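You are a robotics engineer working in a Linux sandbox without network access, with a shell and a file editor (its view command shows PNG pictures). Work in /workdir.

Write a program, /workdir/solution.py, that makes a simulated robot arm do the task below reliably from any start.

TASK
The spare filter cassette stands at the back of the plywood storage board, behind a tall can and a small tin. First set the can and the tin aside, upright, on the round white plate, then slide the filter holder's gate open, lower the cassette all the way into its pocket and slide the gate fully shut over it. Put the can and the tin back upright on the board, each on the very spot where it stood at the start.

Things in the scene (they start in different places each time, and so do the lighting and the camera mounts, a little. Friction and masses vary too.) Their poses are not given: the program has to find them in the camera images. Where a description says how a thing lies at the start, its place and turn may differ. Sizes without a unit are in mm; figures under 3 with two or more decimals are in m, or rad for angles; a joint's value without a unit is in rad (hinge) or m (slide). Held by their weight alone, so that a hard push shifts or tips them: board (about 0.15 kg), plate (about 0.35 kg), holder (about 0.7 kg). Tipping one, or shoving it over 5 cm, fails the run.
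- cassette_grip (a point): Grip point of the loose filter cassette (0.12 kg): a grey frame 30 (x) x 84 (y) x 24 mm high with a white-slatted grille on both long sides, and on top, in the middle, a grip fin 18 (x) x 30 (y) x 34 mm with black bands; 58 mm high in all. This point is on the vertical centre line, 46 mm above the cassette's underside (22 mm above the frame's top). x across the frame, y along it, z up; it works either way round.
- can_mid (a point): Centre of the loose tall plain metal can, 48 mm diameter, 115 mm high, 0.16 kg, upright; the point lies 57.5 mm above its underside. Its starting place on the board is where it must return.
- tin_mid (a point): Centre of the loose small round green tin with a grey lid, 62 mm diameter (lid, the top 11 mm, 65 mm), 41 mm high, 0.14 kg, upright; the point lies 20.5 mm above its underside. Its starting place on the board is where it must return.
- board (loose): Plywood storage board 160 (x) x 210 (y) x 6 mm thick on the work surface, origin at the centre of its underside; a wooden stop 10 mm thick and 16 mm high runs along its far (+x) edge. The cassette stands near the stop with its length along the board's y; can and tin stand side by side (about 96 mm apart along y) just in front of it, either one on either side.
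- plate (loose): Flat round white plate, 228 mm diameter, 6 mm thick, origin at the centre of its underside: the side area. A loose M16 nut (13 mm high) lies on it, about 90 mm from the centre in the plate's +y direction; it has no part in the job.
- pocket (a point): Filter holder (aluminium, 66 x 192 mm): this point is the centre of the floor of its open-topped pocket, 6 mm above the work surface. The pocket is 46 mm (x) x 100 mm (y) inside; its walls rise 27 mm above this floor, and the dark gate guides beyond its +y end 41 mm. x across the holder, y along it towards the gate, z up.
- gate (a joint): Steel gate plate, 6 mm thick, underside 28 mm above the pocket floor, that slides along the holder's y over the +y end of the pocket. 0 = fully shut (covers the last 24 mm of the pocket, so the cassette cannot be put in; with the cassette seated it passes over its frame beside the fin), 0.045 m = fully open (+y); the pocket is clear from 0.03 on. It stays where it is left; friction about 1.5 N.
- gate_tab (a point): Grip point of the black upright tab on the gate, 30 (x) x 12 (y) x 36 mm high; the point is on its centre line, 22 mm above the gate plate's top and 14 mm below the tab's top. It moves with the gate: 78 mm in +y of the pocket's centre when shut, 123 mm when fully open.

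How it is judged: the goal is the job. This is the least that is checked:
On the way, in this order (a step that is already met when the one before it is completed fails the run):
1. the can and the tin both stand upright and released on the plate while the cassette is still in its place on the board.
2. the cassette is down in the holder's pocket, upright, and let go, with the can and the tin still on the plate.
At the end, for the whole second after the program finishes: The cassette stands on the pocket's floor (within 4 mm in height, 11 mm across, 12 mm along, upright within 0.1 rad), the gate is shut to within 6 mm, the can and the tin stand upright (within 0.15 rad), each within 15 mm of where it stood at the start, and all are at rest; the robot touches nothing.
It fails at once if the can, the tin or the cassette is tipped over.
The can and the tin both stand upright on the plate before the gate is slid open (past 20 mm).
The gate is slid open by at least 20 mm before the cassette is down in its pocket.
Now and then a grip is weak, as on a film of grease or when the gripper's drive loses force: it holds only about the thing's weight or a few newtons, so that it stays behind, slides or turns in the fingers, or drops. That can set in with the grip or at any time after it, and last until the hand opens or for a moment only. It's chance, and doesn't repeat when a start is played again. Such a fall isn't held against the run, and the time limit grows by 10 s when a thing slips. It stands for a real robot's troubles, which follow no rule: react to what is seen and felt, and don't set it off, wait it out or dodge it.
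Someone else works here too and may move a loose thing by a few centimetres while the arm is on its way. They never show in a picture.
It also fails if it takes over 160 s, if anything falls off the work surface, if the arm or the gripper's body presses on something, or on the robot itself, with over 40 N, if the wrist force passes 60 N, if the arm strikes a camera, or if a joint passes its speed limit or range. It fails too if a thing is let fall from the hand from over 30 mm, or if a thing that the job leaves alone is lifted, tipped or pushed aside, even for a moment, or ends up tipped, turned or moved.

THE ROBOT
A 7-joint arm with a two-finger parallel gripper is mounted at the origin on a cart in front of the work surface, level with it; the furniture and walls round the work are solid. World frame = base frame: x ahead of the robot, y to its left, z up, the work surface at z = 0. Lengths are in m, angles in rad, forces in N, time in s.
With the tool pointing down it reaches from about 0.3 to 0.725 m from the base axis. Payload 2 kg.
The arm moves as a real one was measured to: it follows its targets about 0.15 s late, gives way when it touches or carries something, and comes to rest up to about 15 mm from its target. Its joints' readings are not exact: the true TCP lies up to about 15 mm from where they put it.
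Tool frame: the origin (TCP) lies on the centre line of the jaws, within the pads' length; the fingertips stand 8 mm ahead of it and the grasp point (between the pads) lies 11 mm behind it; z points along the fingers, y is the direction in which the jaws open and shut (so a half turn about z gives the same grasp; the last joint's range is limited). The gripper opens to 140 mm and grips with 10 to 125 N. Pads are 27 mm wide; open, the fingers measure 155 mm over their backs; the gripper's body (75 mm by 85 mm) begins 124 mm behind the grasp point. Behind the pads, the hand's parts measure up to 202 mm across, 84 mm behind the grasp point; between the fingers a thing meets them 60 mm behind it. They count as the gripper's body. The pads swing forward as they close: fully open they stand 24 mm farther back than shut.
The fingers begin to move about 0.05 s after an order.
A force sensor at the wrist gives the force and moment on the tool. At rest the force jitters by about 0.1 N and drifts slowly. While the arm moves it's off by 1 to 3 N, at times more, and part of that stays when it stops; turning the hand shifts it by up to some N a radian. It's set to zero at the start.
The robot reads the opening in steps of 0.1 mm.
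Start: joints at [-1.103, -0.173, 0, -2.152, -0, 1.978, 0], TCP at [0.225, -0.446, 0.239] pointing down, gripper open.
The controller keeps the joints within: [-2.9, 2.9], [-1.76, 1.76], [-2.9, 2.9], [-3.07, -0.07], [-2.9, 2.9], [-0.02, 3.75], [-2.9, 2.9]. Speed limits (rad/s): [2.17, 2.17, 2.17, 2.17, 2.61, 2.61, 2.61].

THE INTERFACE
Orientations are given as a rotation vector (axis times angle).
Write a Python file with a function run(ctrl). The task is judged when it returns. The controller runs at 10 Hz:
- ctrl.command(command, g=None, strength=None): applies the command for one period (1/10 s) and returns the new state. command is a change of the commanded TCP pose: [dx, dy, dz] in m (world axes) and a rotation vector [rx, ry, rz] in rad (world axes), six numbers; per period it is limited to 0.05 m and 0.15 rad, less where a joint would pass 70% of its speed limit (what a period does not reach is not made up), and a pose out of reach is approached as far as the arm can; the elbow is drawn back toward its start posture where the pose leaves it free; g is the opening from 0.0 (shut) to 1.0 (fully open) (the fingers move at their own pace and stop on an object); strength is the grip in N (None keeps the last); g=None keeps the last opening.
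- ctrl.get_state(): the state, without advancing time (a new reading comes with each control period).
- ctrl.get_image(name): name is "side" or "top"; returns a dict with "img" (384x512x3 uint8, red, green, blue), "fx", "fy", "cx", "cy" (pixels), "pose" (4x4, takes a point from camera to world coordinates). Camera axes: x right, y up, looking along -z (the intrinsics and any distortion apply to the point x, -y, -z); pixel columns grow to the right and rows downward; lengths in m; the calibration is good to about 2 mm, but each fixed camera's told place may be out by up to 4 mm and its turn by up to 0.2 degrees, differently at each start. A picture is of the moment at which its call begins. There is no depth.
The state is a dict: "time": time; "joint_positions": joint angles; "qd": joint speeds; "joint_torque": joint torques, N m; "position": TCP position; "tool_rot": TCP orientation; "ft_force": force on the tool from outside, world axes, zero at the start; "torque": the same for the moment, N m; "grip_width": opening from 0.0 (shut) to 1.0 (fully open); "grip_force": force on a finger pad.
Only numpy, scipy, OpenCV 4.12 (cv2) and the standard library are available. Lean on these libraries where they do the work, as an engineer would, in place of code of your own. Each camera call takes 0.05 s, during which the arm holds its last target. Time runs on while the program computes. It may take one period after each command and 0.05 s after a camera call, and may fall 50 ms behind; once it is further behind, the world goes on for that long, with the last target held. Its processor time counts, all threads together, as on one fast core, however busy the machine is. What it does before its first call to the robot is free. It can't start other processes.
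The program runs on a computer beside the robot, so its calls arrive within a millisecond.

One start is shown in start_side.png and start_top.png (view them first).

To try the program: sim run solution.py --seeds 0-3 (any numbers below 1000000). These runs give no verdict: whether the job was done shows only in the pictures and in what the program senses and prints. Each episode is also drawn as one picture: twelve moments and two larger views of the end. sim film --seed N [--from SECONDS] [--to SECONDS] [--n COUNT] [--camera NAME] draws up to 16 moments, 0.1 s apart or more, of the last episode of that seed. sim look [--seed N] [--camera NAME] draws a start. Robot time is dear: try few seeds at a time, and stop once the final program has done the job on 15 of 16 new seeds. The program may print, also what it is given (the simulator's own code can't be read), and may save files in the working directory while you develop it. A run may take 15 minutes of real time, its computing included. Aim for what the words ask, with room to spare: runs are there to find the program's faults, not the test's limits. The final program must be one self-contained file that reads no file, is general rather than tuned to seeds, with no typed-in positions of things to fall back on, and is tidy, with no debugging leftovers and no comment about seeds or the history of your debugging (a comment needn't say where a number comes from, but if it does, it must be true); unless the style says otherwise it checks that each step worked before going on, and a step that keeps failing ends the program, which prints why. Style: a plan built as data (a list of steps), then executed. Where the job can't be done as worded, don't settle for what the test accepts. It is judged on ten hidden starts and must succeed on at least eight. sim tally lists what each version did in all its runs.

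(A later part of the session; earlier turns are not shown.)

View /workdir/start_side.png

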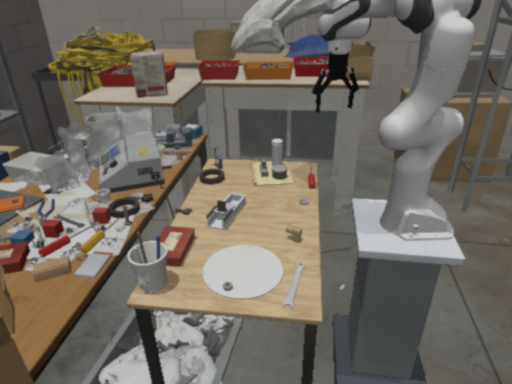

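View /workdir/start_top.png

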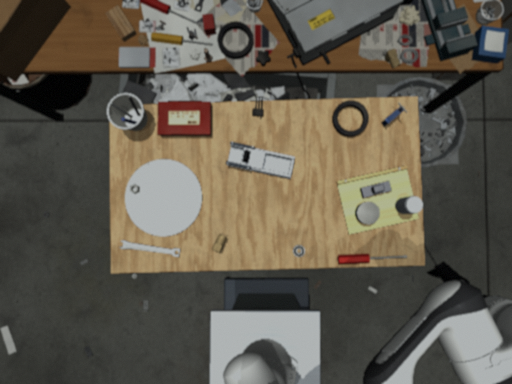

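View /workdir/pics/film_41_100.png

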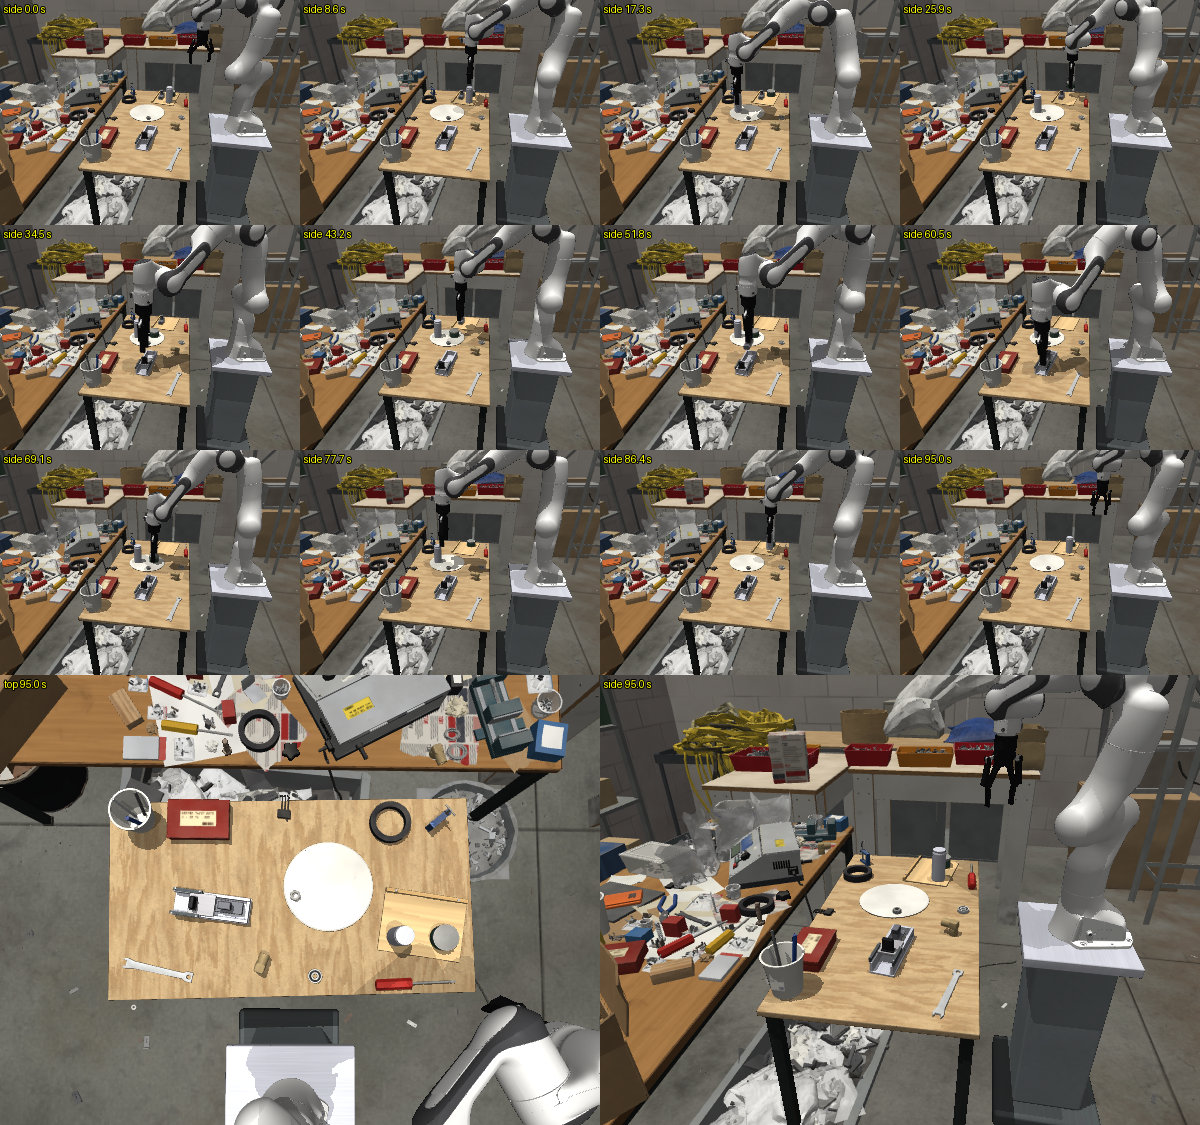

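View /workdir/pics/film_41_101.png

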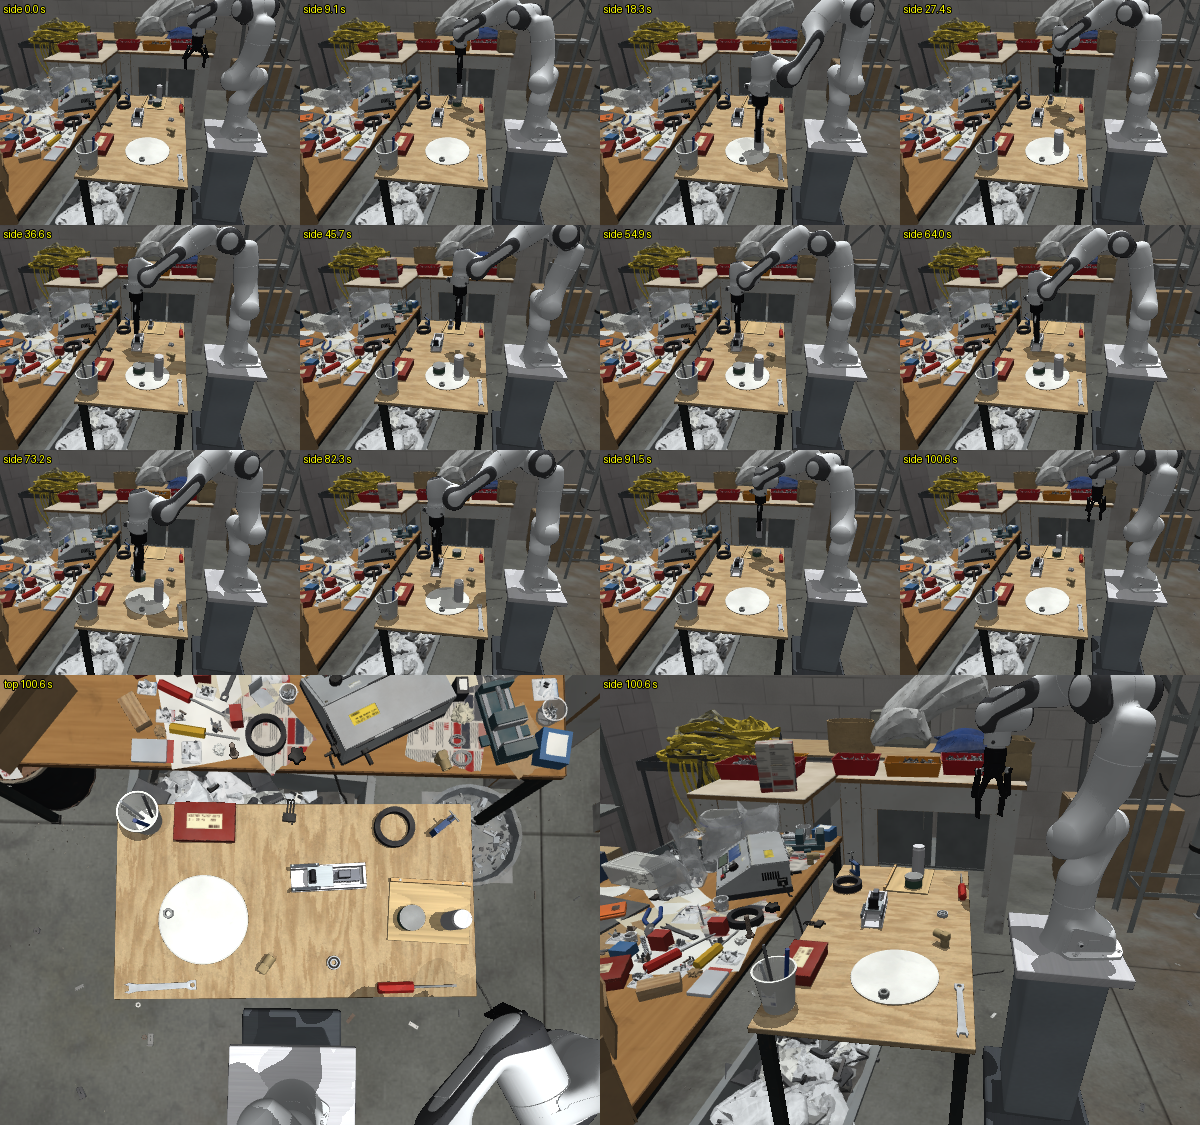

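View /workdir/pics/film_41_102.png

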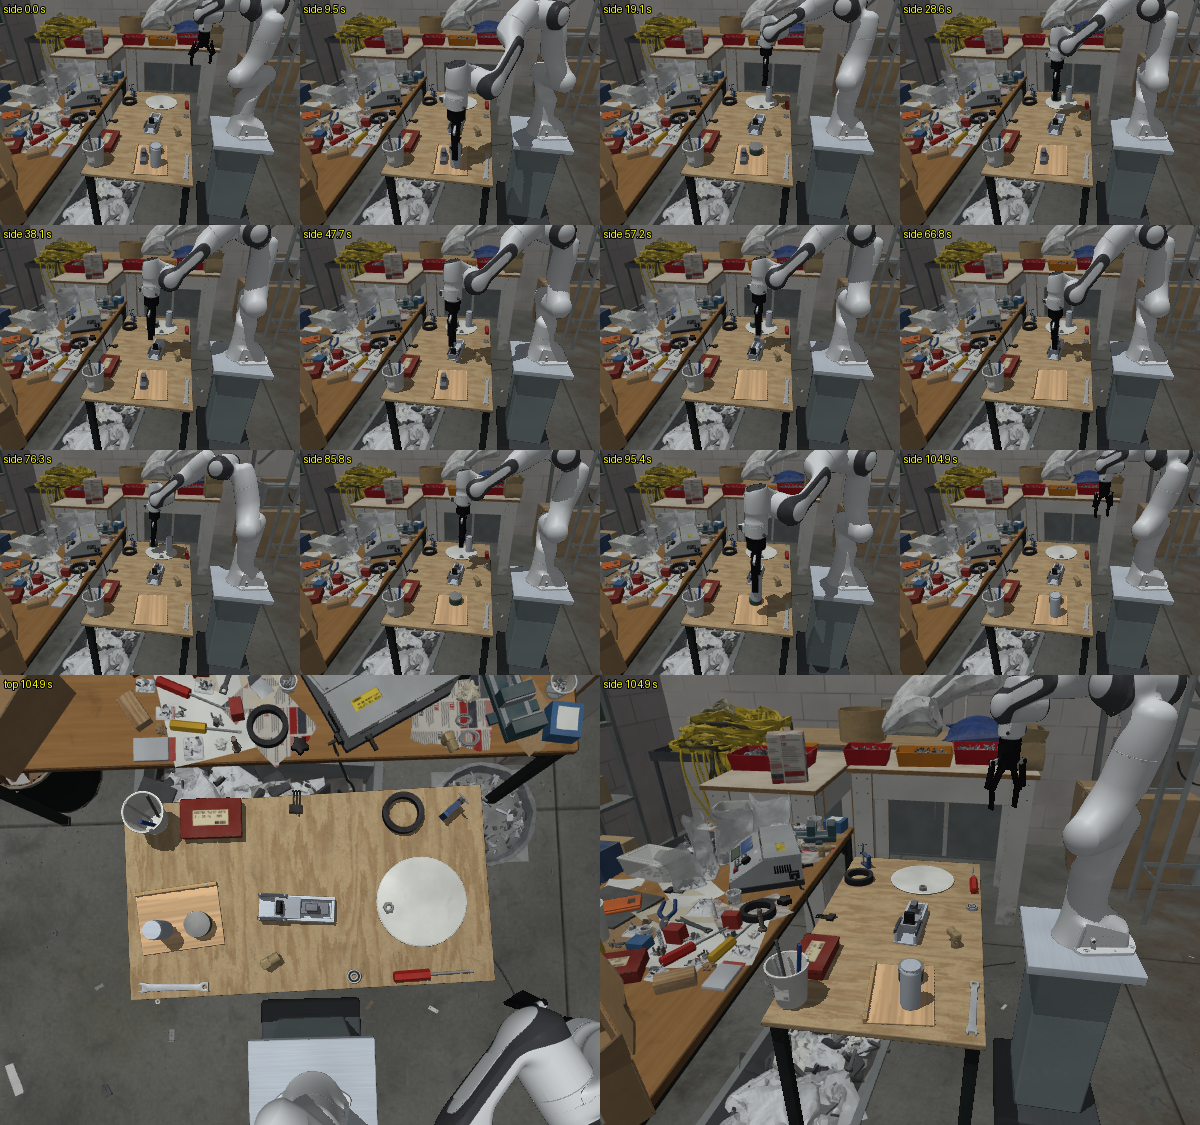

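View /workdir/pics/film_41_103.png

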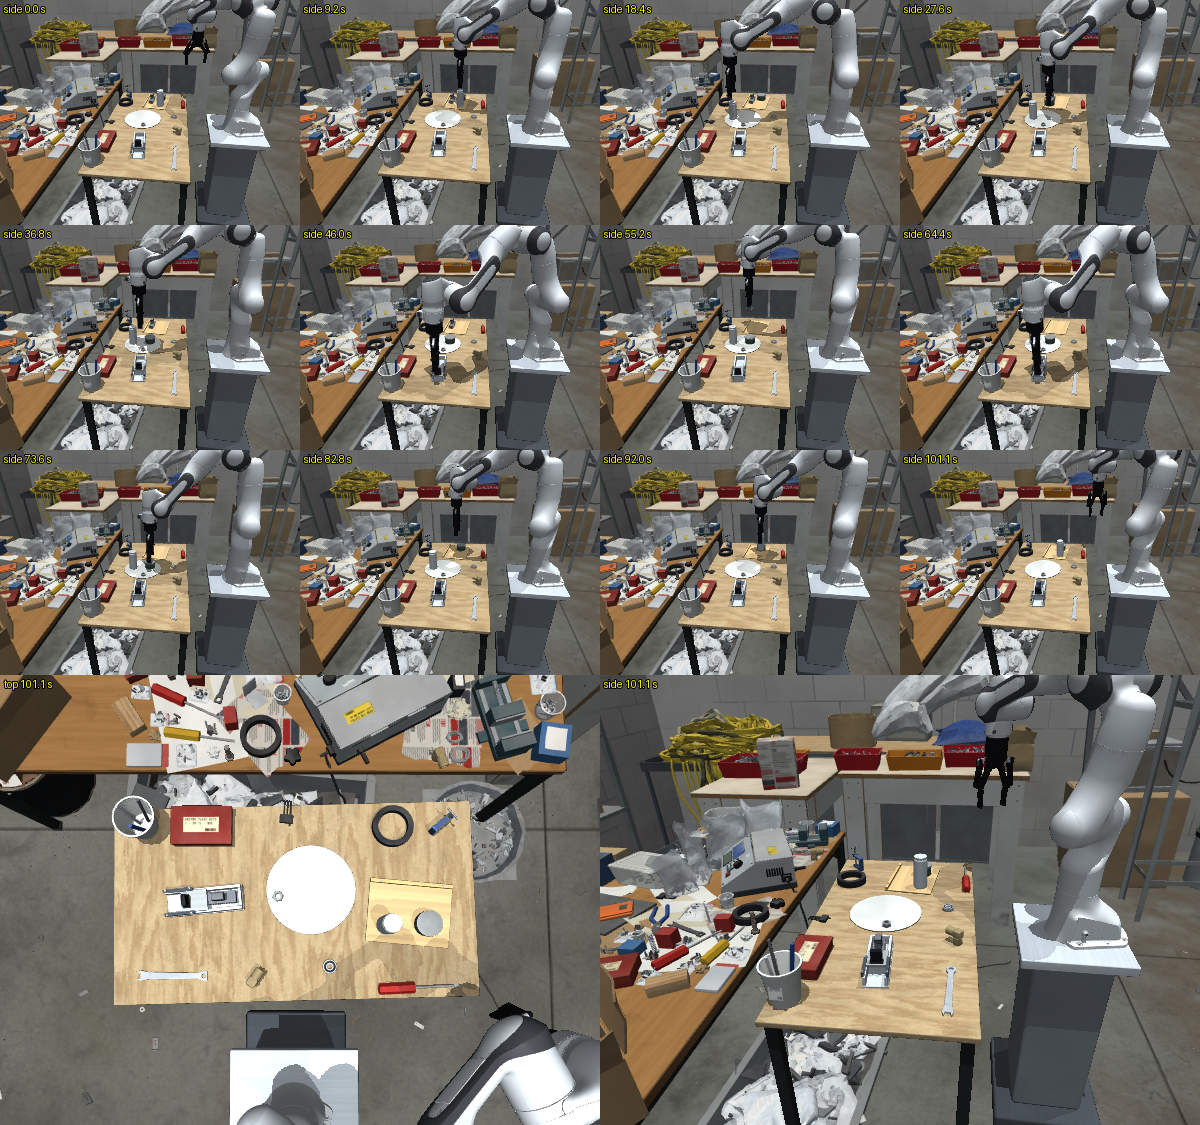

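```bash
cd /workdir && sim run solution.py --seeds 104-109 | grep -v -e 'done: find' -e 'done: calib' -e 'done: make' -e 'done: with'
```

```text
seed 104: ran (117.56 s, 6.46 s of it while the program computed)
  peaks (forces smoothed over 0.04 s; joint_speed as a share of its limit): {'wrist_N': 14.57, 'joint_speed': 0.5}
  printed:
     19.9 s  done: set the can on the plate
     32.3 s  done: set the tin on the plate
     42.7 s  done: slide the gate open
     46.7 s  setback (lower the cassette into the pocket): it slipped from the fingers
     58.0 s  setback (lower the cassette into the pocket): it slipped from the fingers
     77.4 s  done: lower the cassette into the pocket
     86.9 s  done: slide the gate shut
     99.5 s  done: put the tin back
    113.5 s  done: put the can back
    The job is done.
seed 105: ran (98.37 s, 3.88 s of it while the program computed)
  peaks (forces smoothed over 0.04 s; joint_speed as a share of its limit): {'wrist_N': 14.16, 'joint_speed': 0.51}; upsets: ['holder was moved 29 mm at 2.0 s']
  printed:
     19.1 s  done: set the can on the plate
     31.9 s  done: set the tin on the plate
    The holder is not seen where it was; looking again.
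     46.6 s  done: slide the gate open
     60.1 s  done: lower the cassette into the pocket
     69.1 s  done: slide the gate shut
     81.7 s  done: put the tin back
     94.1 s  done: put the can back
    The job is done.
seed 106: ran (96.22 s, 2.92 s of it while the program computed)
  peaks (forces smoothed over 0.04 s; joint_speed as a share of its limit): {'wrist_N': 13.09, 'joint_speed': 0.48}
  printed:
     21.3 s  done: set the can on the plate
     34.8 s  done: set the tin on the plate
     43.8 s  done: slide the gate open
     56.5 s  done: lower the cassette into the pocket
     66.0 s  done: slide the gate shut
     79.7 s  done: put the tin back
     91.7 s  done: put the can back
    The job is done.
seed 107: ran (99.36 s, 2.96 s of it while the program computed)
  peaks (forces smoothed over 0.04 s; joint_speed as a share of its limit): {'wrist_N': 13.73, 'joint_speed': 0.49}
  printed:
     22.2 s  done: set the can on the plate
     36.1 s  done: set the tin on the plate
     45.4 s  done: slide the gate open
     56.2 s  done: lower the cassette into the pocket
     65.7 s  done: slide the gate shut
     80.1 s  done: put the tin back
     94.6 s  done: put the can back
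    The job is done.
seed 108: ran (104.05 s, 4.05 s of it while the program computed)
  peaks (forces smoothed over 0.04 s; joint_speed as a share of its limit): {'wrist_N': 14.59, 'joint_speed': 0.5}; upsets: ['holder was moved 27 mm at 4.0 s']
  printed:
     21.7 s  done: set the can on the plate
     35.8 s  done: set the tin on the plate
    The holder is not seen where it was; looking again.
     50.4 s  done: slide the gate open
     61.5 s  done: lower the cassette into the pocket
     70.3 s  done: slide the gate shut
     84.8 s  done: put the tin back
     99.5 s  done: put the can back
    The job is done.
seed 109: ran (97.48 s, 3.08 s of it while the program computed)
  peaks (forces smoothed over 0.04 s; joint_speed as a share of its limit): {'wrist_N': 14.32, 'joint_speed': 0.47}
  printed:
     19.9 s  done: set the can on the plate
     33.9 s  done: set the tin on the plate
     44.4 s  done: slide the gate open
     57.0 s  done: lower the cassette into the pocket
     66.7 s  done: slide the gate shut
     79.7 s  done: put the tin back
     92.7 s  done: put the can back
    The job is done.
seed 104 drawn, picture: /workdir/pics/film_47_104.png
seed 105 drawn, picture: /workdir/pics/film_47_105.png
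seed 106 drawn, picture: /workdir/pics/film_47_106.png
seed 107 drawn, picture: /workdir/pics/film_47_107.png
seed 108 drawn, picture: /workdir/pics/film_47_108.png
seed 109 drawn, picture: /workdir/pics/film_47_109.png
6 run
```

```bash
cd /workdir && sim film --seed 104 --from 44.5 --to 47.5 --n 16 --camera side; sim film --seed 104 --from 44 --to 74 --n 16 --camera top; sim tally | tail -3
```

View /workdir/pics/film_47_104.png

```text
picture: /workdir/pics/part_2_104.png
picture: /workdir/pics/part_3_104.png
version 7, dev/fault.py: 3 runs, on seeds 12-14; peak wrist force 13 N, highest fall 74 mm, largest shift of a thing to be left alone 577 mm
version 8, dev/fault.py: 2 runs, on seeds 14-15; peak wrist force 14 N, highest fall 7 mm, largest shift of a thing to be left alone 5 mm
version 9, solution.py as it stands: 10 runs, on seeds 100-109; peak wrist force 15 N, highest fall 0 mm, largest shift of a thing to be left alone 4 mm
```

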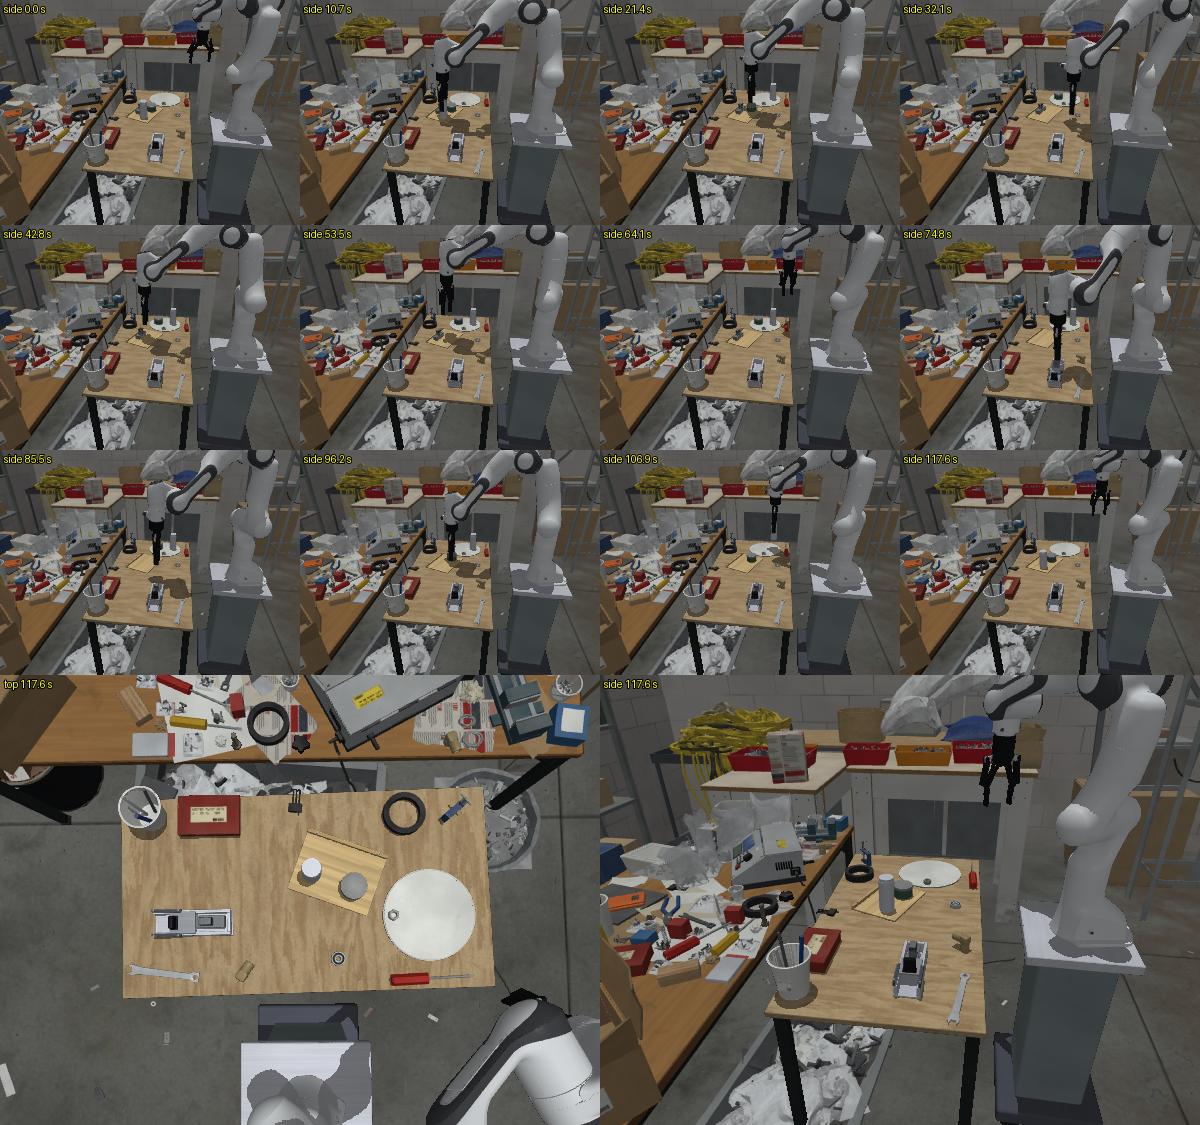

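View /workdir/pics/part_2_104.png

View /workdir/pics/part_3_104.png

```bash
cd /workdir && cat dev/rec.py dev/log.py
```

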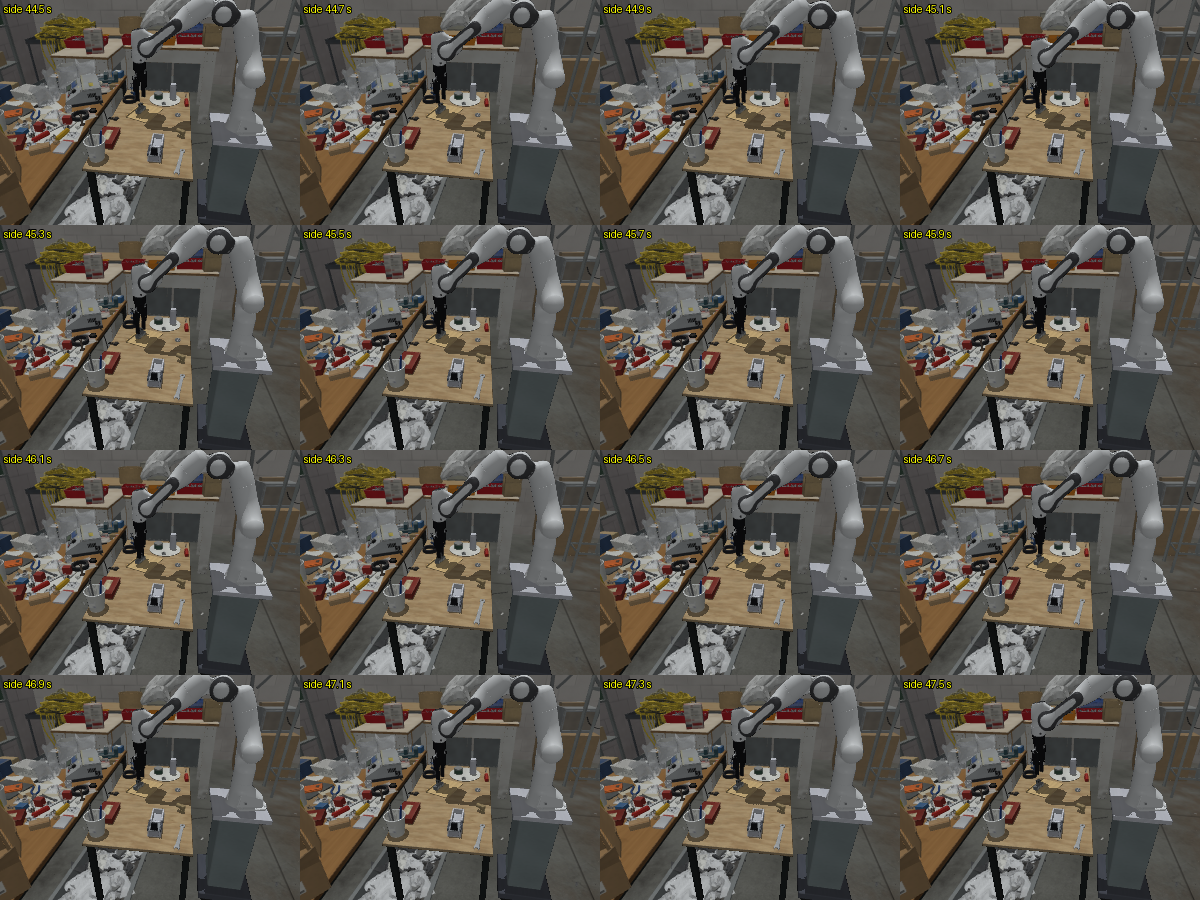

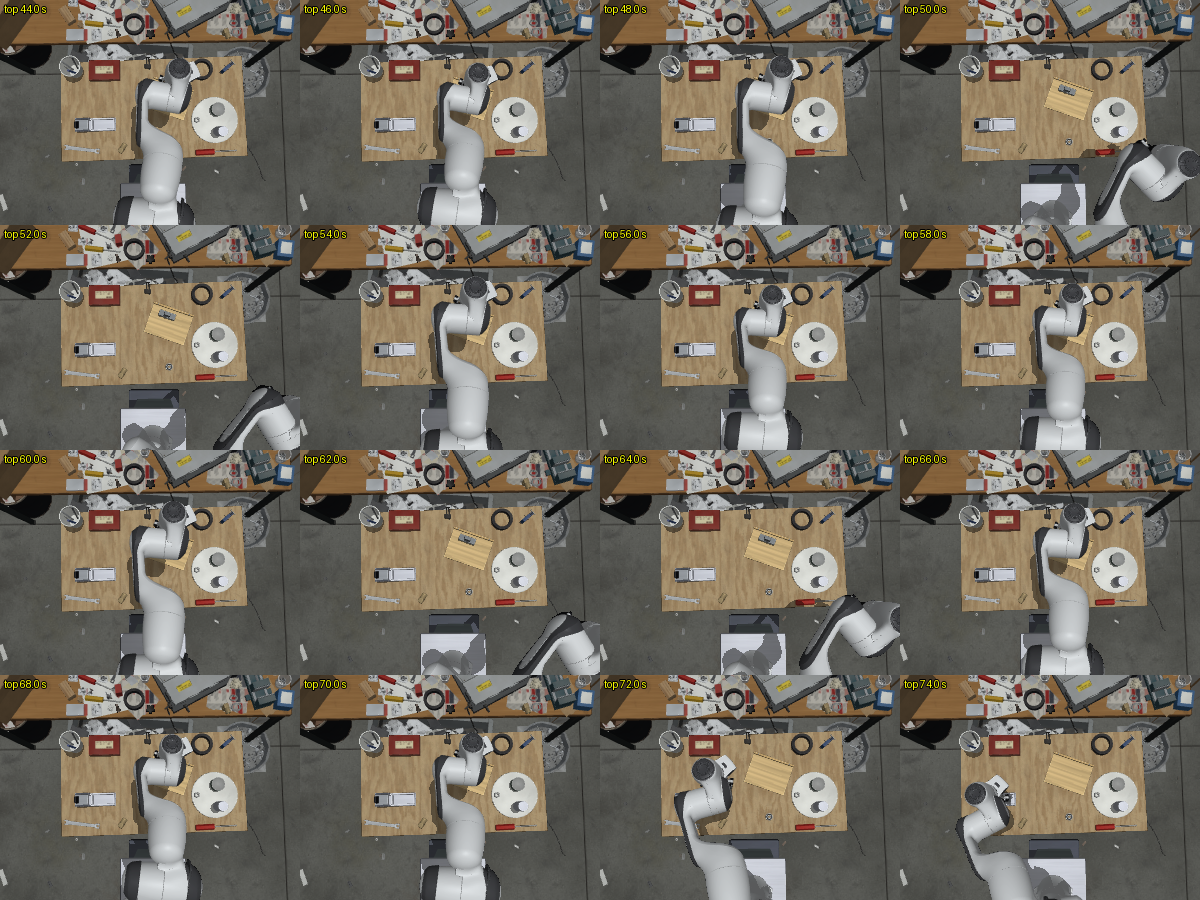

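```text
import sys,pickle,hashlib,traceback
sys.path.insert(0,'/workdir')
import numpy as np, solution as S
class Rec:
    def __init__(s,c): s.c=c;s.log=[];s.shots=[];s.fits=[];s.ev=[]
    def get_state(s): return s.c.get_state()
    def command(s,u,g=None,strength=None):
        st=s.c.command(u,g=g,strength=strength);s.log.append(dict(st,u=np.array(u),g=g,ref=s.job.arm.reference.copy(),held=s.job.held,true=s.job.calibration.tool(st['joint_positions'])));return st
    def get_image(s,n):
        im=s.c.get_image(n);im=dict(im,idx=len(s.shots));s.shots.append((n,im,s.job.arm.state));return im
def run(ctrl):
    r=Rec(ctrl);J=S.Job
    init=J.__init__
    def i2(self,c): r.job=self;init(self,c)
    J.__init__=i2
    fit=S.Scene.fit
    def f2(self,views,name,start,fr,**k):
        o=fit(self,views,name,start,fr,**k)
        r.fits.append(dict(t=r.job.arm.state['time'],views=[v.shot['idx'] for v in views],name=name,start=start,fr=fr,fit=tuple(o),err=self.calibration.errors.copy(),poses=dict(self.poses),who=[sys._getframe(k).f_code.co_name for k in(1,2,3)]));return o
    S.Scene.fit=f2
    try: S.run(r)
    except Exception: traceback.print_exc(file=sys.stdout)
    J.__init__=init;S.Scene.fit=fit
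    name=hashlib.md5(np.asarray(r.shots[0][1]["pose"]).tobytes()).hexdigest()[:6];print('rec',name)
    pickle.dump(dict(log=r.log,shots=r.shots,fits=r.fits,homes=r.job.homes),open(f'data/run_{name}.pkl','wb'))
import sys;sys.path.insert(0,'dev')
from draw import *
d=pickle.load(open(f'data/run_{sys.argv[1]}.pkl','rb'));t0,t1=map(float,sys.argv[2:4])
for s in d['log']:
    if t0<=s['time']<=t1:
        e=difference(s['true'],s['ref'])
        print('%.1f'%s['time'],s['true'][:3,3]*1e3,'e',e[:3]*1e3,(e[3:]*1e3).round().astype(int),'F',s['ft_force'],'T',(s['torque']*100).round().astype(int),'gap %.1f gf %.0f'%(s['grip_width']*140,s['grip_force']),s['held'] or '')
```

```bash
cd /workdir && sim run dev/rec.py --seeds 104 | grep -v -e 'done: find' -e 'done: calib' -e 'done: make' -e 'done: with'
```

```text
seed 104: ran (94.79 s, 3.39 s of it while the program computed)
  peaks (forces smoothed over 0.04 s; joint_speed as a share of its limit): {'wrist_N': 14.4, 'joint_speed': 0.5}
  printed:
     19.7 s  done: set the can on the plate
     32.1 s  done: set the tin on the plate
     42.3 s  done: slide the gate open
     54.7 s  done: lower the cassette into the pocket
     64.2 s  done: slide the gate shut
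     76.6 s  done: put the tin back
     90.7 s  done: put the can back
    The job is done.
    rec 7d358d
seed 104 drawn, picture: /workdir/pics/film_48_104.png
1 run
```

```bash
cd /workdir && python dev/log.py 7d358d 43.5 48.5; python - <<'EOF'
import sys;sys.path.insert(0,'/workdir');sys.path.insert(0,'dev')
import pickle,numpy as np,cv2,solution as S
d=pickle.load(open('data/run_7d358d.pkl','rb'))
print(d['homes']['cassette'][:3,3]*1e3)
for f in d['fits']:
    if 42<f['t']<52: print(round(f['t'],1),f['name'],f['who'],(f['fit'][0][:3,3]*1e3).round(1),round(f['fit'][1],2))
ims=[]
for n,im,st in d['shots']:
    if n=='side' and 43<st['time']<49:
        ims.append(cv2.resize(im['img'][130:230,195:285],None,fx=6,fy=6,interpolation=cv2.INTER_CUBIC))
cv2.imwrite('pics/a.png',np.hstack(ims)[...,::-1])
EOF
```

View /workdir/pics/a.png

```text
43.6 [593.1 -96.6 103.6] e [ 0.2 -2.8 -3.1] [-12   0  12] F [ 0.6 -0.2  0.2] T [ 0 -5 -1] gap 62.0 gf 0 
43.7 [593.6 -97.  104.8] e [ 0.6 -3.2 -1.9] [-9  1  0] F [ 0.3 -0.1 -0.3] T [-1 -3 -1] gap 62.0 gf 0 
43.8 [593.3 -96.6 104.9] e [ 0.3 -2.8 -1.8] [-7  3 -3] F [-0.2  0.5  0.2] T [-1 -1 -1] gap 62.0 gf 0 
44.0 [592.9 -94.8 104.3] e [-0.3  1.9 -0.5] [4 1 2] F [0.  0.5 0.3] T [ 2 -1 -1] gap 62.0 gf 0 
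44.1 [592.8 -94.8 104.2] e [-0.4  1.7  1.4] [4 2 0] F [0.2 0.7 0.3] T [ 1  0 -1] gap 62.0 gf 0 
44.2 [592.2 -95.  102.7] e [-0.9  1.3  5.4] [ 5  4 -2] F [0.1 0.6 0.4] T [-1 -2 -2] gap 62.0 gf 0 
44.3 [591.3 -95.1  97. ] e [-1.8  0.8  7.5] [ 5  9 -4] F [1.  0.3 1.2] T [ 0 -2 -1] gap 62.0 gf 0 
44.4 [591.  -95.1  86.9] e [-2.1  0.3  6.8] [ 3 11 -4] F [-0.2  0.8  0.6] T [ 0 -3  0] gap 62.0 gf 0 
44.5 [591.2 -95.2  75. ] e [-1.9 -0.2  4.6] [ 0 12 -4] F [ 0.7  0.3 -0.3] T [-1 -3  0] gap 62.0 gf 0 
44.6 [591.8 -95.3  64. ] e [-1.3 -0.7  3. ] [-2 12 -3] F [-0.6  0.5 -0.3] T [ 1 -3 -1] gap 62.0 gf 0 
44.7 [592.3 -95.3  55.9] e [-0.6 -1.1  2.7] [-4 10 -4] F [-0.  -0.3  0.5] T [ 1 -4 -1] gap 62.0 gf 0 
44.8 [592.7 -95.2  50.8] e [-0.3 -1.3  3.1] [-4  8 -4] F [ 0.4  0.3 -0.6] T [ 1 -1 -1] gap 62.0 gf 0 
44.9 [592.7 -94.9  48.3] e [-0.3 -1.1  2.6] [-3  6 -4] F [-0.  -0.  -0.2] T [ 0 -1  0] gap 62.0 gf 0 
45.0 [592.8 -94.4  47.6] e [-0.2 -0.6  1.9] [-1  4 -4] F [0.3 0.7 0.3] T [ 0 -1 -1] gap 62.0 gf 0 
45.1 [593.  -94.   47.2] e [ 0.1 -0.2  1.5] [ 0  3 -4] F [-0.2  0.5 -0.1] T [-1 -1  0] gap 52.1 gf 0 
45.2 [593.  -93.5  46.9] e [0.1 0.3 1.2] [ 2  2 -4] F [0.  0.4 0.1] T [-1  0  0] gap 39.6 gf 0 
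45.3 [593.  -93.   46.6] e [0.  0.7 0.9] [ 3  2 -4] F [-0.   0.5  0.3] T [0 1 1] gap 34.3 gf 0 
45.4 [593.2 -92.8  46.5] e [0.2 1.  0.8] [ 4  1 -4] F [-0.1 -0.9  0.7] T [-45  14   3] gap 30.2 gf 0 
45.5 [593.9 -92.7  46.9] e [0.9 1.1 1.2] [ 5 -1 -4] F [0.8 0.6 0.8] T [  6 -23  -1] gap 28.3 gf 40 
45.6 [594.  -92.5  46.7] e [1.  1.3 1. ] [ 6 -1 -4] F [-0.3  0.5  2.9] T [-28  19  -2] gap 28.3 gf 41 
45.7 [594.  -92.6  46.7] e [1.  1.2 1. ] [ 7 -2 -5] F [-0.8  0.4  4.7] T [-27  30  -1] gap 28.3 gf 41 
45.8 [594.  -92.6  46.7] e [1.  1.2 1. ] [ 7 -2 -5] F [-0.6  0.2  4.7] T [-35  41  -2] gap 28.3 gf 41 cassette
45.9 [594.1 -92.5  46.9] e [ 1.2  1.2 -2.7] [ 8 -2 -6] F [-0.2 -0.2  0.1] T [-15   7  -1] gap 28.3 gf 40 cassette
46.0 [595.5 -91.7  49. ] e [ 2.6  2.1 -9.2] [ 9 -6 -4] F [ 0.3  0.5 -2. ] T [-2  6 -1] gap 28.3 gf 40 cassette
46.1 [598.2 -91.   56.2] e [  5.2   2.8 -10.6] [  9 -12  -2] F [ 0.4  0.4 -1.3] T [-1 -1 -2] gap 28.3 gf 40 cassette
46.2 [598.7 -90.8  65.6] e [ 5.7  3.  -5.1] [  9 -14   0] F [0.7 0.1 0. ] T [ 0 -3 -1] gap 28.3 gf 40 cassette
46.3 [596.7 -91.1  72. ] e [3.7 2.7 1.3] [  9 -12   1] F [ 0.1 -0.   0.5] T [-2  4  0] gap 28.3 gf 40 cassette
46.4 [594.8 -91.7  73.3] e [1.8 2.1 2.6] [ 9 -7  1] F [ 0.4 -0.3 -0.3] T [-3 -2 -1] gap 28.3 gf 40 cassette
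46.5 [593.1 -92.1  72.2] e [0.1 1.7 1.5] [ 8 -3  1] F [-0.1  0.4 -0.6] T [-3  1  0] gap 28.3 gf 40 cassette
46.6 [592.2 -92.2  71.5] e [-0.7  1.5  0.8] [ 7 -2  0] F [ 0.2  0.1 -1.2] T [-2  3  0] gap 28.3 gf 40 cassette
46.8 [592.2 -92.4  71.4] e [-0.8  1.4  0.7] [ 6 -1  0] F [-0.1  0.2 -0.7] T [-2  1 -1] gap 28.3 gf 40 cassette
46.9 [592.8 -92.7  72. ] e [-0.1  1.1 -3.2] [ 5 -2  0] F [-0.4  0.4 -1.6] T [ 0  8 -1] gap 28.3 gf 40 cassette
47.0 [595.7 -93.3  76.5] e [  2.8   0.5 -10.3] [ 4 -6  1] F [ 0.1  0.2 -2. ] T [-2  2  0] gap 28.3 gf 40 cassette
47.1 [598.5 -93.6  88.6] e [  5.6   0.2 -14. ] [ 3 -8  2] F [ 0.3  0.1 -2. ] T [-3 -2  0] gap 28.3 gf 40 cassette
47.2 [599.3 -93.5 107.4] e [  6.3   0.3 -12.4] [ 4 -9  2] F [ 1.8  1.  -0.9] T [-2 -4  0] gap 28.3 gf 40 cassette
47.3 [597.1 -92.9 128.2] e [ 4.2  0.9 -7.4] [ 5 -9  2] F [ 0.5 -0.   0.7] T [-1  0  1] gap 28.3 gf 40 cassette
47.4 [593.5 -92.4 144.9] e [ 0.5  1.4 -2.3] [ 6 -8  2] F [-1.2 -0.7 -0.3] T [-1  4  1] gap 28.3 gf 40 cassette
47.5 [590.7 -92.1 152.8] e [-2.3  1.6  1.1] [ 6 -6  1] F [-0.8 -0.4  1. ] T [-1  8  0] gap 28.3 gf 40 cassette
47.6 [589.8 -92.4 152.6] e [-3.2  1.4  1. ] [ 5 -3  1] F [-0.6  0.  -0.6] T [-2  4 -1] gap 28.3 gf 40 cassette
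47.7 [589.2 -92.6 150.8] e [-3.7  1.2 -0.9] [4 0 0] F [-0.2 -0.  -0.8] T [-4  3 -1] gap 28.3 gf 40 cassette
47.8 [589.2 -91.5 149.9] e [-2.2 -1.  -1.7] [ 3  2 -2] F [-0.1 -0.4 -1.3] T [-12   3   0] gap 28.3 gf 40 cassette
47.9 [590.  -86.4 149.9] e [ 3.  -5.3 -1.7] [ 3  2 -7] F [ 0.9 -1.1 -0.1] T [-17  -1   0] gap 28.3 gf 40 cassette
48.0 [590.7 -75.4 149.6] e [10.6 -8.9 -2. ] [  5   2 -11] F [-0.2 -1.6  0.5] T [-19 -15  -1] gap 28.3 gf 40 cassette
48.1 [585.7 -58.  148.5] e [ 14.6 -10.6  -3.1] [  7   9 -16] F [ 1.8 -1.  -1.8] T [-19 -16  -1] gap 28.3 gf 40 cassette
48.2 [574.7 -34.5 147.9] e [14.3 -9.8 -3.8] [  9  19 -17] F [-0.1 -1.2 -1.1] T [-12 -13  -1] gap 28.3 gf 40 cassette
48.3 [561.   -7.4 148.5] e [12.6 -8.2 -3.1] [ 11  26 -17] F [-0.5  1.3 -0.8] T [-8 -7 -1] gap 28.3 gf 40 cassette
48.4 [546.8  21.  149.6] e [11.3 -7.3 -2. ] [ 11  28 -16] F [ 0.1  1.9 -0.4] T [-5 -9 -1] gap 28.3 gf 40 cassette
48.5 [532.1  49.8 150. ] e [10.2 -7.2 -1.6] [  9  28 -15] F [ 0.9  1.  -0.2] T [-4 -8  0] gap 28.3 gf 40 cassette
[592.9598282  -93.78858981   6.        ]
42.3 holder ['around', 'find', 'measure'] [436.8 237.    0. ] 0.81
42.3 tab ['gate', 'measure_gate', 'slide_gate'] [434.3 360.2  40. ] 0.98
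42.3 cassette ['around', 'find', 'in_place'] [593.4 -94.2   6. ] 0.73
43.8 cassette ['around', 'find', 'in_place'] [593.2 -94.    6. ] 0.72
46.6 cassette ['sag', 'pick_up', 'seat_cassette'] [593.  -91.8  32.2] 0.71
46.6 cassette ['sag', 'pick_up', 'seat_cassette'] [593.2 -91.8  32.1] 0.71
50.0 holder ['around', 'find', 'in_place'] [436.5 237.2   0. ] 0.82
50.0 cassette ['sag', 'set_down', 'seat_cassette'] [441.3 234.8 111.7] 0.8
50.0 cassette ['sag', 'set_down', 'seat_cassette'] [441.3 234.8 111.7] 0.8
```

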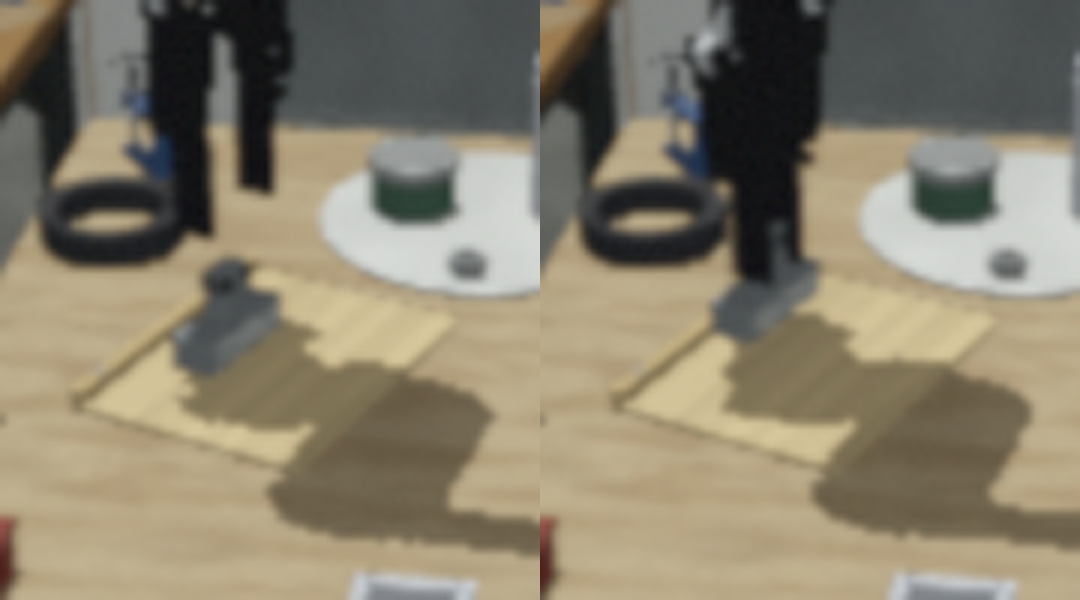

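```bash
cd /workdir && sim run solution.py --seeds 110-115 | grep -v -e 'done: find' -e 'done: calib' -e 'done: make' -e 'done: with'; sim tally | tail -3
```

```text
seed 110: ran (99.01 s, 3.01 s of it while the program computed)
  peaks (forces smoothed over 0.04 s; joint_speed as a share of its limit): {'wrist_N': 14.87, 'joint_speed': 0.48}
  printed:
     20.6 s  done: set the can on the plate
     34.5 s  done: set the tin on the plate
     43.3 s  done: slide the gate open
     56.5 s  done: lower the cassette into the pocket
     66.0 s  done: slide the gate shut
     80.3 s  done: put the tin back
     94.1 s  done: put the can back
    The job is done.
seed 111: ran (96.26 s, 2.66 s of it while the program computed)
  peaks (forces smoothed over 0.04 s; joint_speed as a share of its limit): {'wrist_N': 13.56, 'joint_speed': 0.5}
  printed:
     20.8 s  done: set the can on the plate
     33.4 s  done: set the tin on the plate
     43.2 s  done: slide the gate open
     56.8 s  done: lower the cassette into the pocket
     66.3 s  done: slide the gate shut
     79.0 s  done: put the tin back
     91.7 s  done: put the can back
    The job is done.
seed 112: ran (103.96 s, 4.26 s of it while the program computed)
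  peaks (forces smoothed over 0.04 s; joint_speed as a share of its limit): {'wrist_N': 14.49, 'joint_speed': 0.57}
  printed:
     20.2 s  done: set the can on the plate
     33.2 s  done: set the tin on the plate
     43.2 s  done: slide the gate open
     47.7 s  setback (lower the cassette into the pocket): it slipped from the fingers
     64.5 s  done: lower the cassette into the pocket
     73.4 s  done: slide the gate shut
     85.8 s  done: put the tin back
     98.6 s  done: put the can back
    The job is done.
seed 113: ran (97.14 s, 2.84 s of it while the program computed)
  peaks (forces smoothed over 0.04 s; joint_speed as a share of its limit): {'wrist_N': 16.03, 'joint_speed': 0.51}
  printed:
     20.5 s  done: set the can on the plate
     34.5 s  done: set the tin on the plate
     42.6 s  done: slide the gate open
     54.0 s  done: lower the cassette into the pocket
     63.6 s  done: slide the gate shut
     77.8 s  done: put the tin back
     92.5 s  done: put the can back
    The job is done.
seed 114: ran (95.3 s, 2.8 s of it while the program computed)
  peaks (forces smoothed over 0.04 s; joint_speed as a share of its limit): {'wrist_N': 12.79, 'joint_speed': 0.5}
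  printed:
     19.1 s  done: set the can on the plate
     32.1 s  done: set the tin on the plate
     41.2 s  done: slide the gate open
     55.6 s  done: lower the cassette into the pocket
     64.5 s  done: slide the gate shut
     77.8 s  done: put the tin back
     91.2 s  done: put the can back
    The job is done.
seed 115: ran (98.71 s, 2.71 s of it while the program computed)
  peaks (forces smoothed over 0.04 s; joint_speed as a share of its limit): {'wrist_N': 14.07, 'joint_speed': 0.51}
  printed:
     20.2 s  done: set the can on the plate
     35.1 s  done: set the tin on the plate
     43.5 s  done: slide the gate open
     54.8 s  done: lower the cassette into the pocket
     64.5 s  done: slide the gate shut
     79.6 s  done: put the tin back
     94.7 s  done: put the can back
    The job is done.
seed 110 drawn, picture: /workdir/pics/film_54_110.png
seed 111 drawn, picture: /workdir/pics/film_54_111.png
seed 112 drawn, picture: /workdir/pics/film_54_112.png
seed 113 drawn, picture: /workdir/pics/film_54_113.png
seed 114 drawn, picture: /workdir/pics/film_54_114.png
seed 115 drawn, picture: /workdir/pics/film_54_115.png
6 run
version 7, dev/fault.py: 3 runs, on seeds 12-14; peak wrist force 13 N, highest fall 74 mm, largest shift of a thing to be left alone 577 mm
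version 8, dev/fault.py: 2 runs, on seeds 14-15; peak wrist force 14 N, highest fall 7 mm, largest shift of a thing to be left alone 5 mm
version 9, solution.py as it stands: 16 runs, on seeds 100-115; peak wrist force 16 N, highest fall 0 mm, largest shift of a thing to be left alone 4 mm
```

```bash
cd /workdir && python - <<'EOF'
import cv2,numpy as np
t=[]
for s in range(104,116):
    im=cv2.imread(f'pics/film_{47 if s<110 else 54}_{s}.png')
    c=cv2.resize(im[800:1010,100:500],None,fx=1.6,fy=1.6,interpolation=cv2.INTER_CUBIC)
    cv2.putText(c,str(s),(5,22),0,0.8,(0,255,255),2);t.append(c)
cv2.imwrite('pics/ends.png',np.vstack([np.hstack(t[i:i+3]) for i in range(0,12,3)]))
EOF
grep -n -i -e seed -e debug -e 'open(' -e todo solution.py; grep -n '^import\|^from' solution.py
```

View /workdir/pics/ends.png

```text
729:    def open(self, gap):
946:        self.arm.open(GRASPS[name].opening)
1031:            self.arm.open(min(max(self.arm.gap + 0.025, 0.044), GRIPPER_SPAN))
9:from collections import deque, namedtuple
10:from functools import cached_property
12:import cv2
13:import numpy as np
14:from scipy.spatial.transform import Rotation
```

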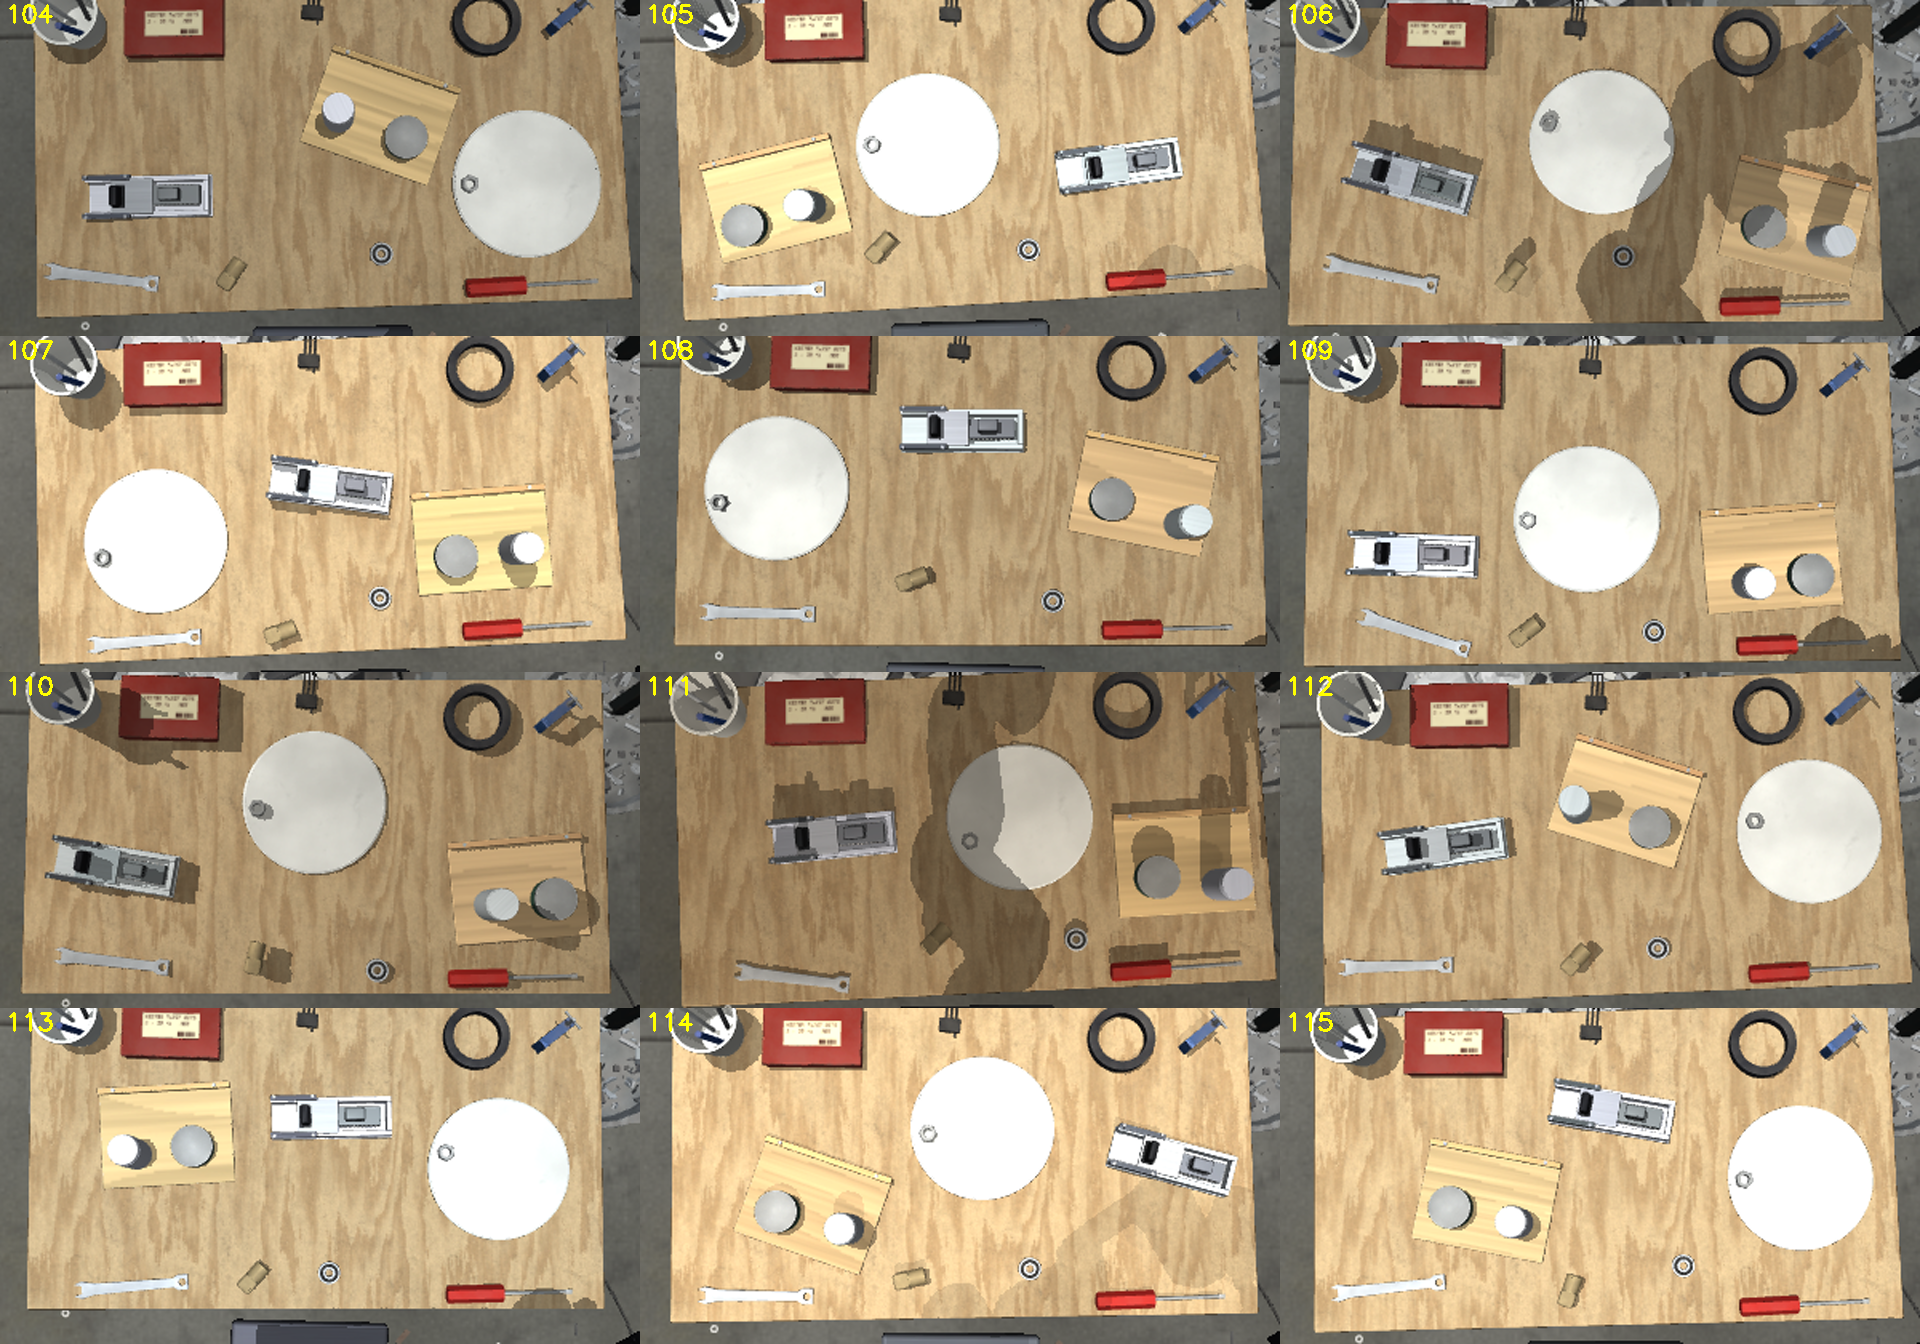

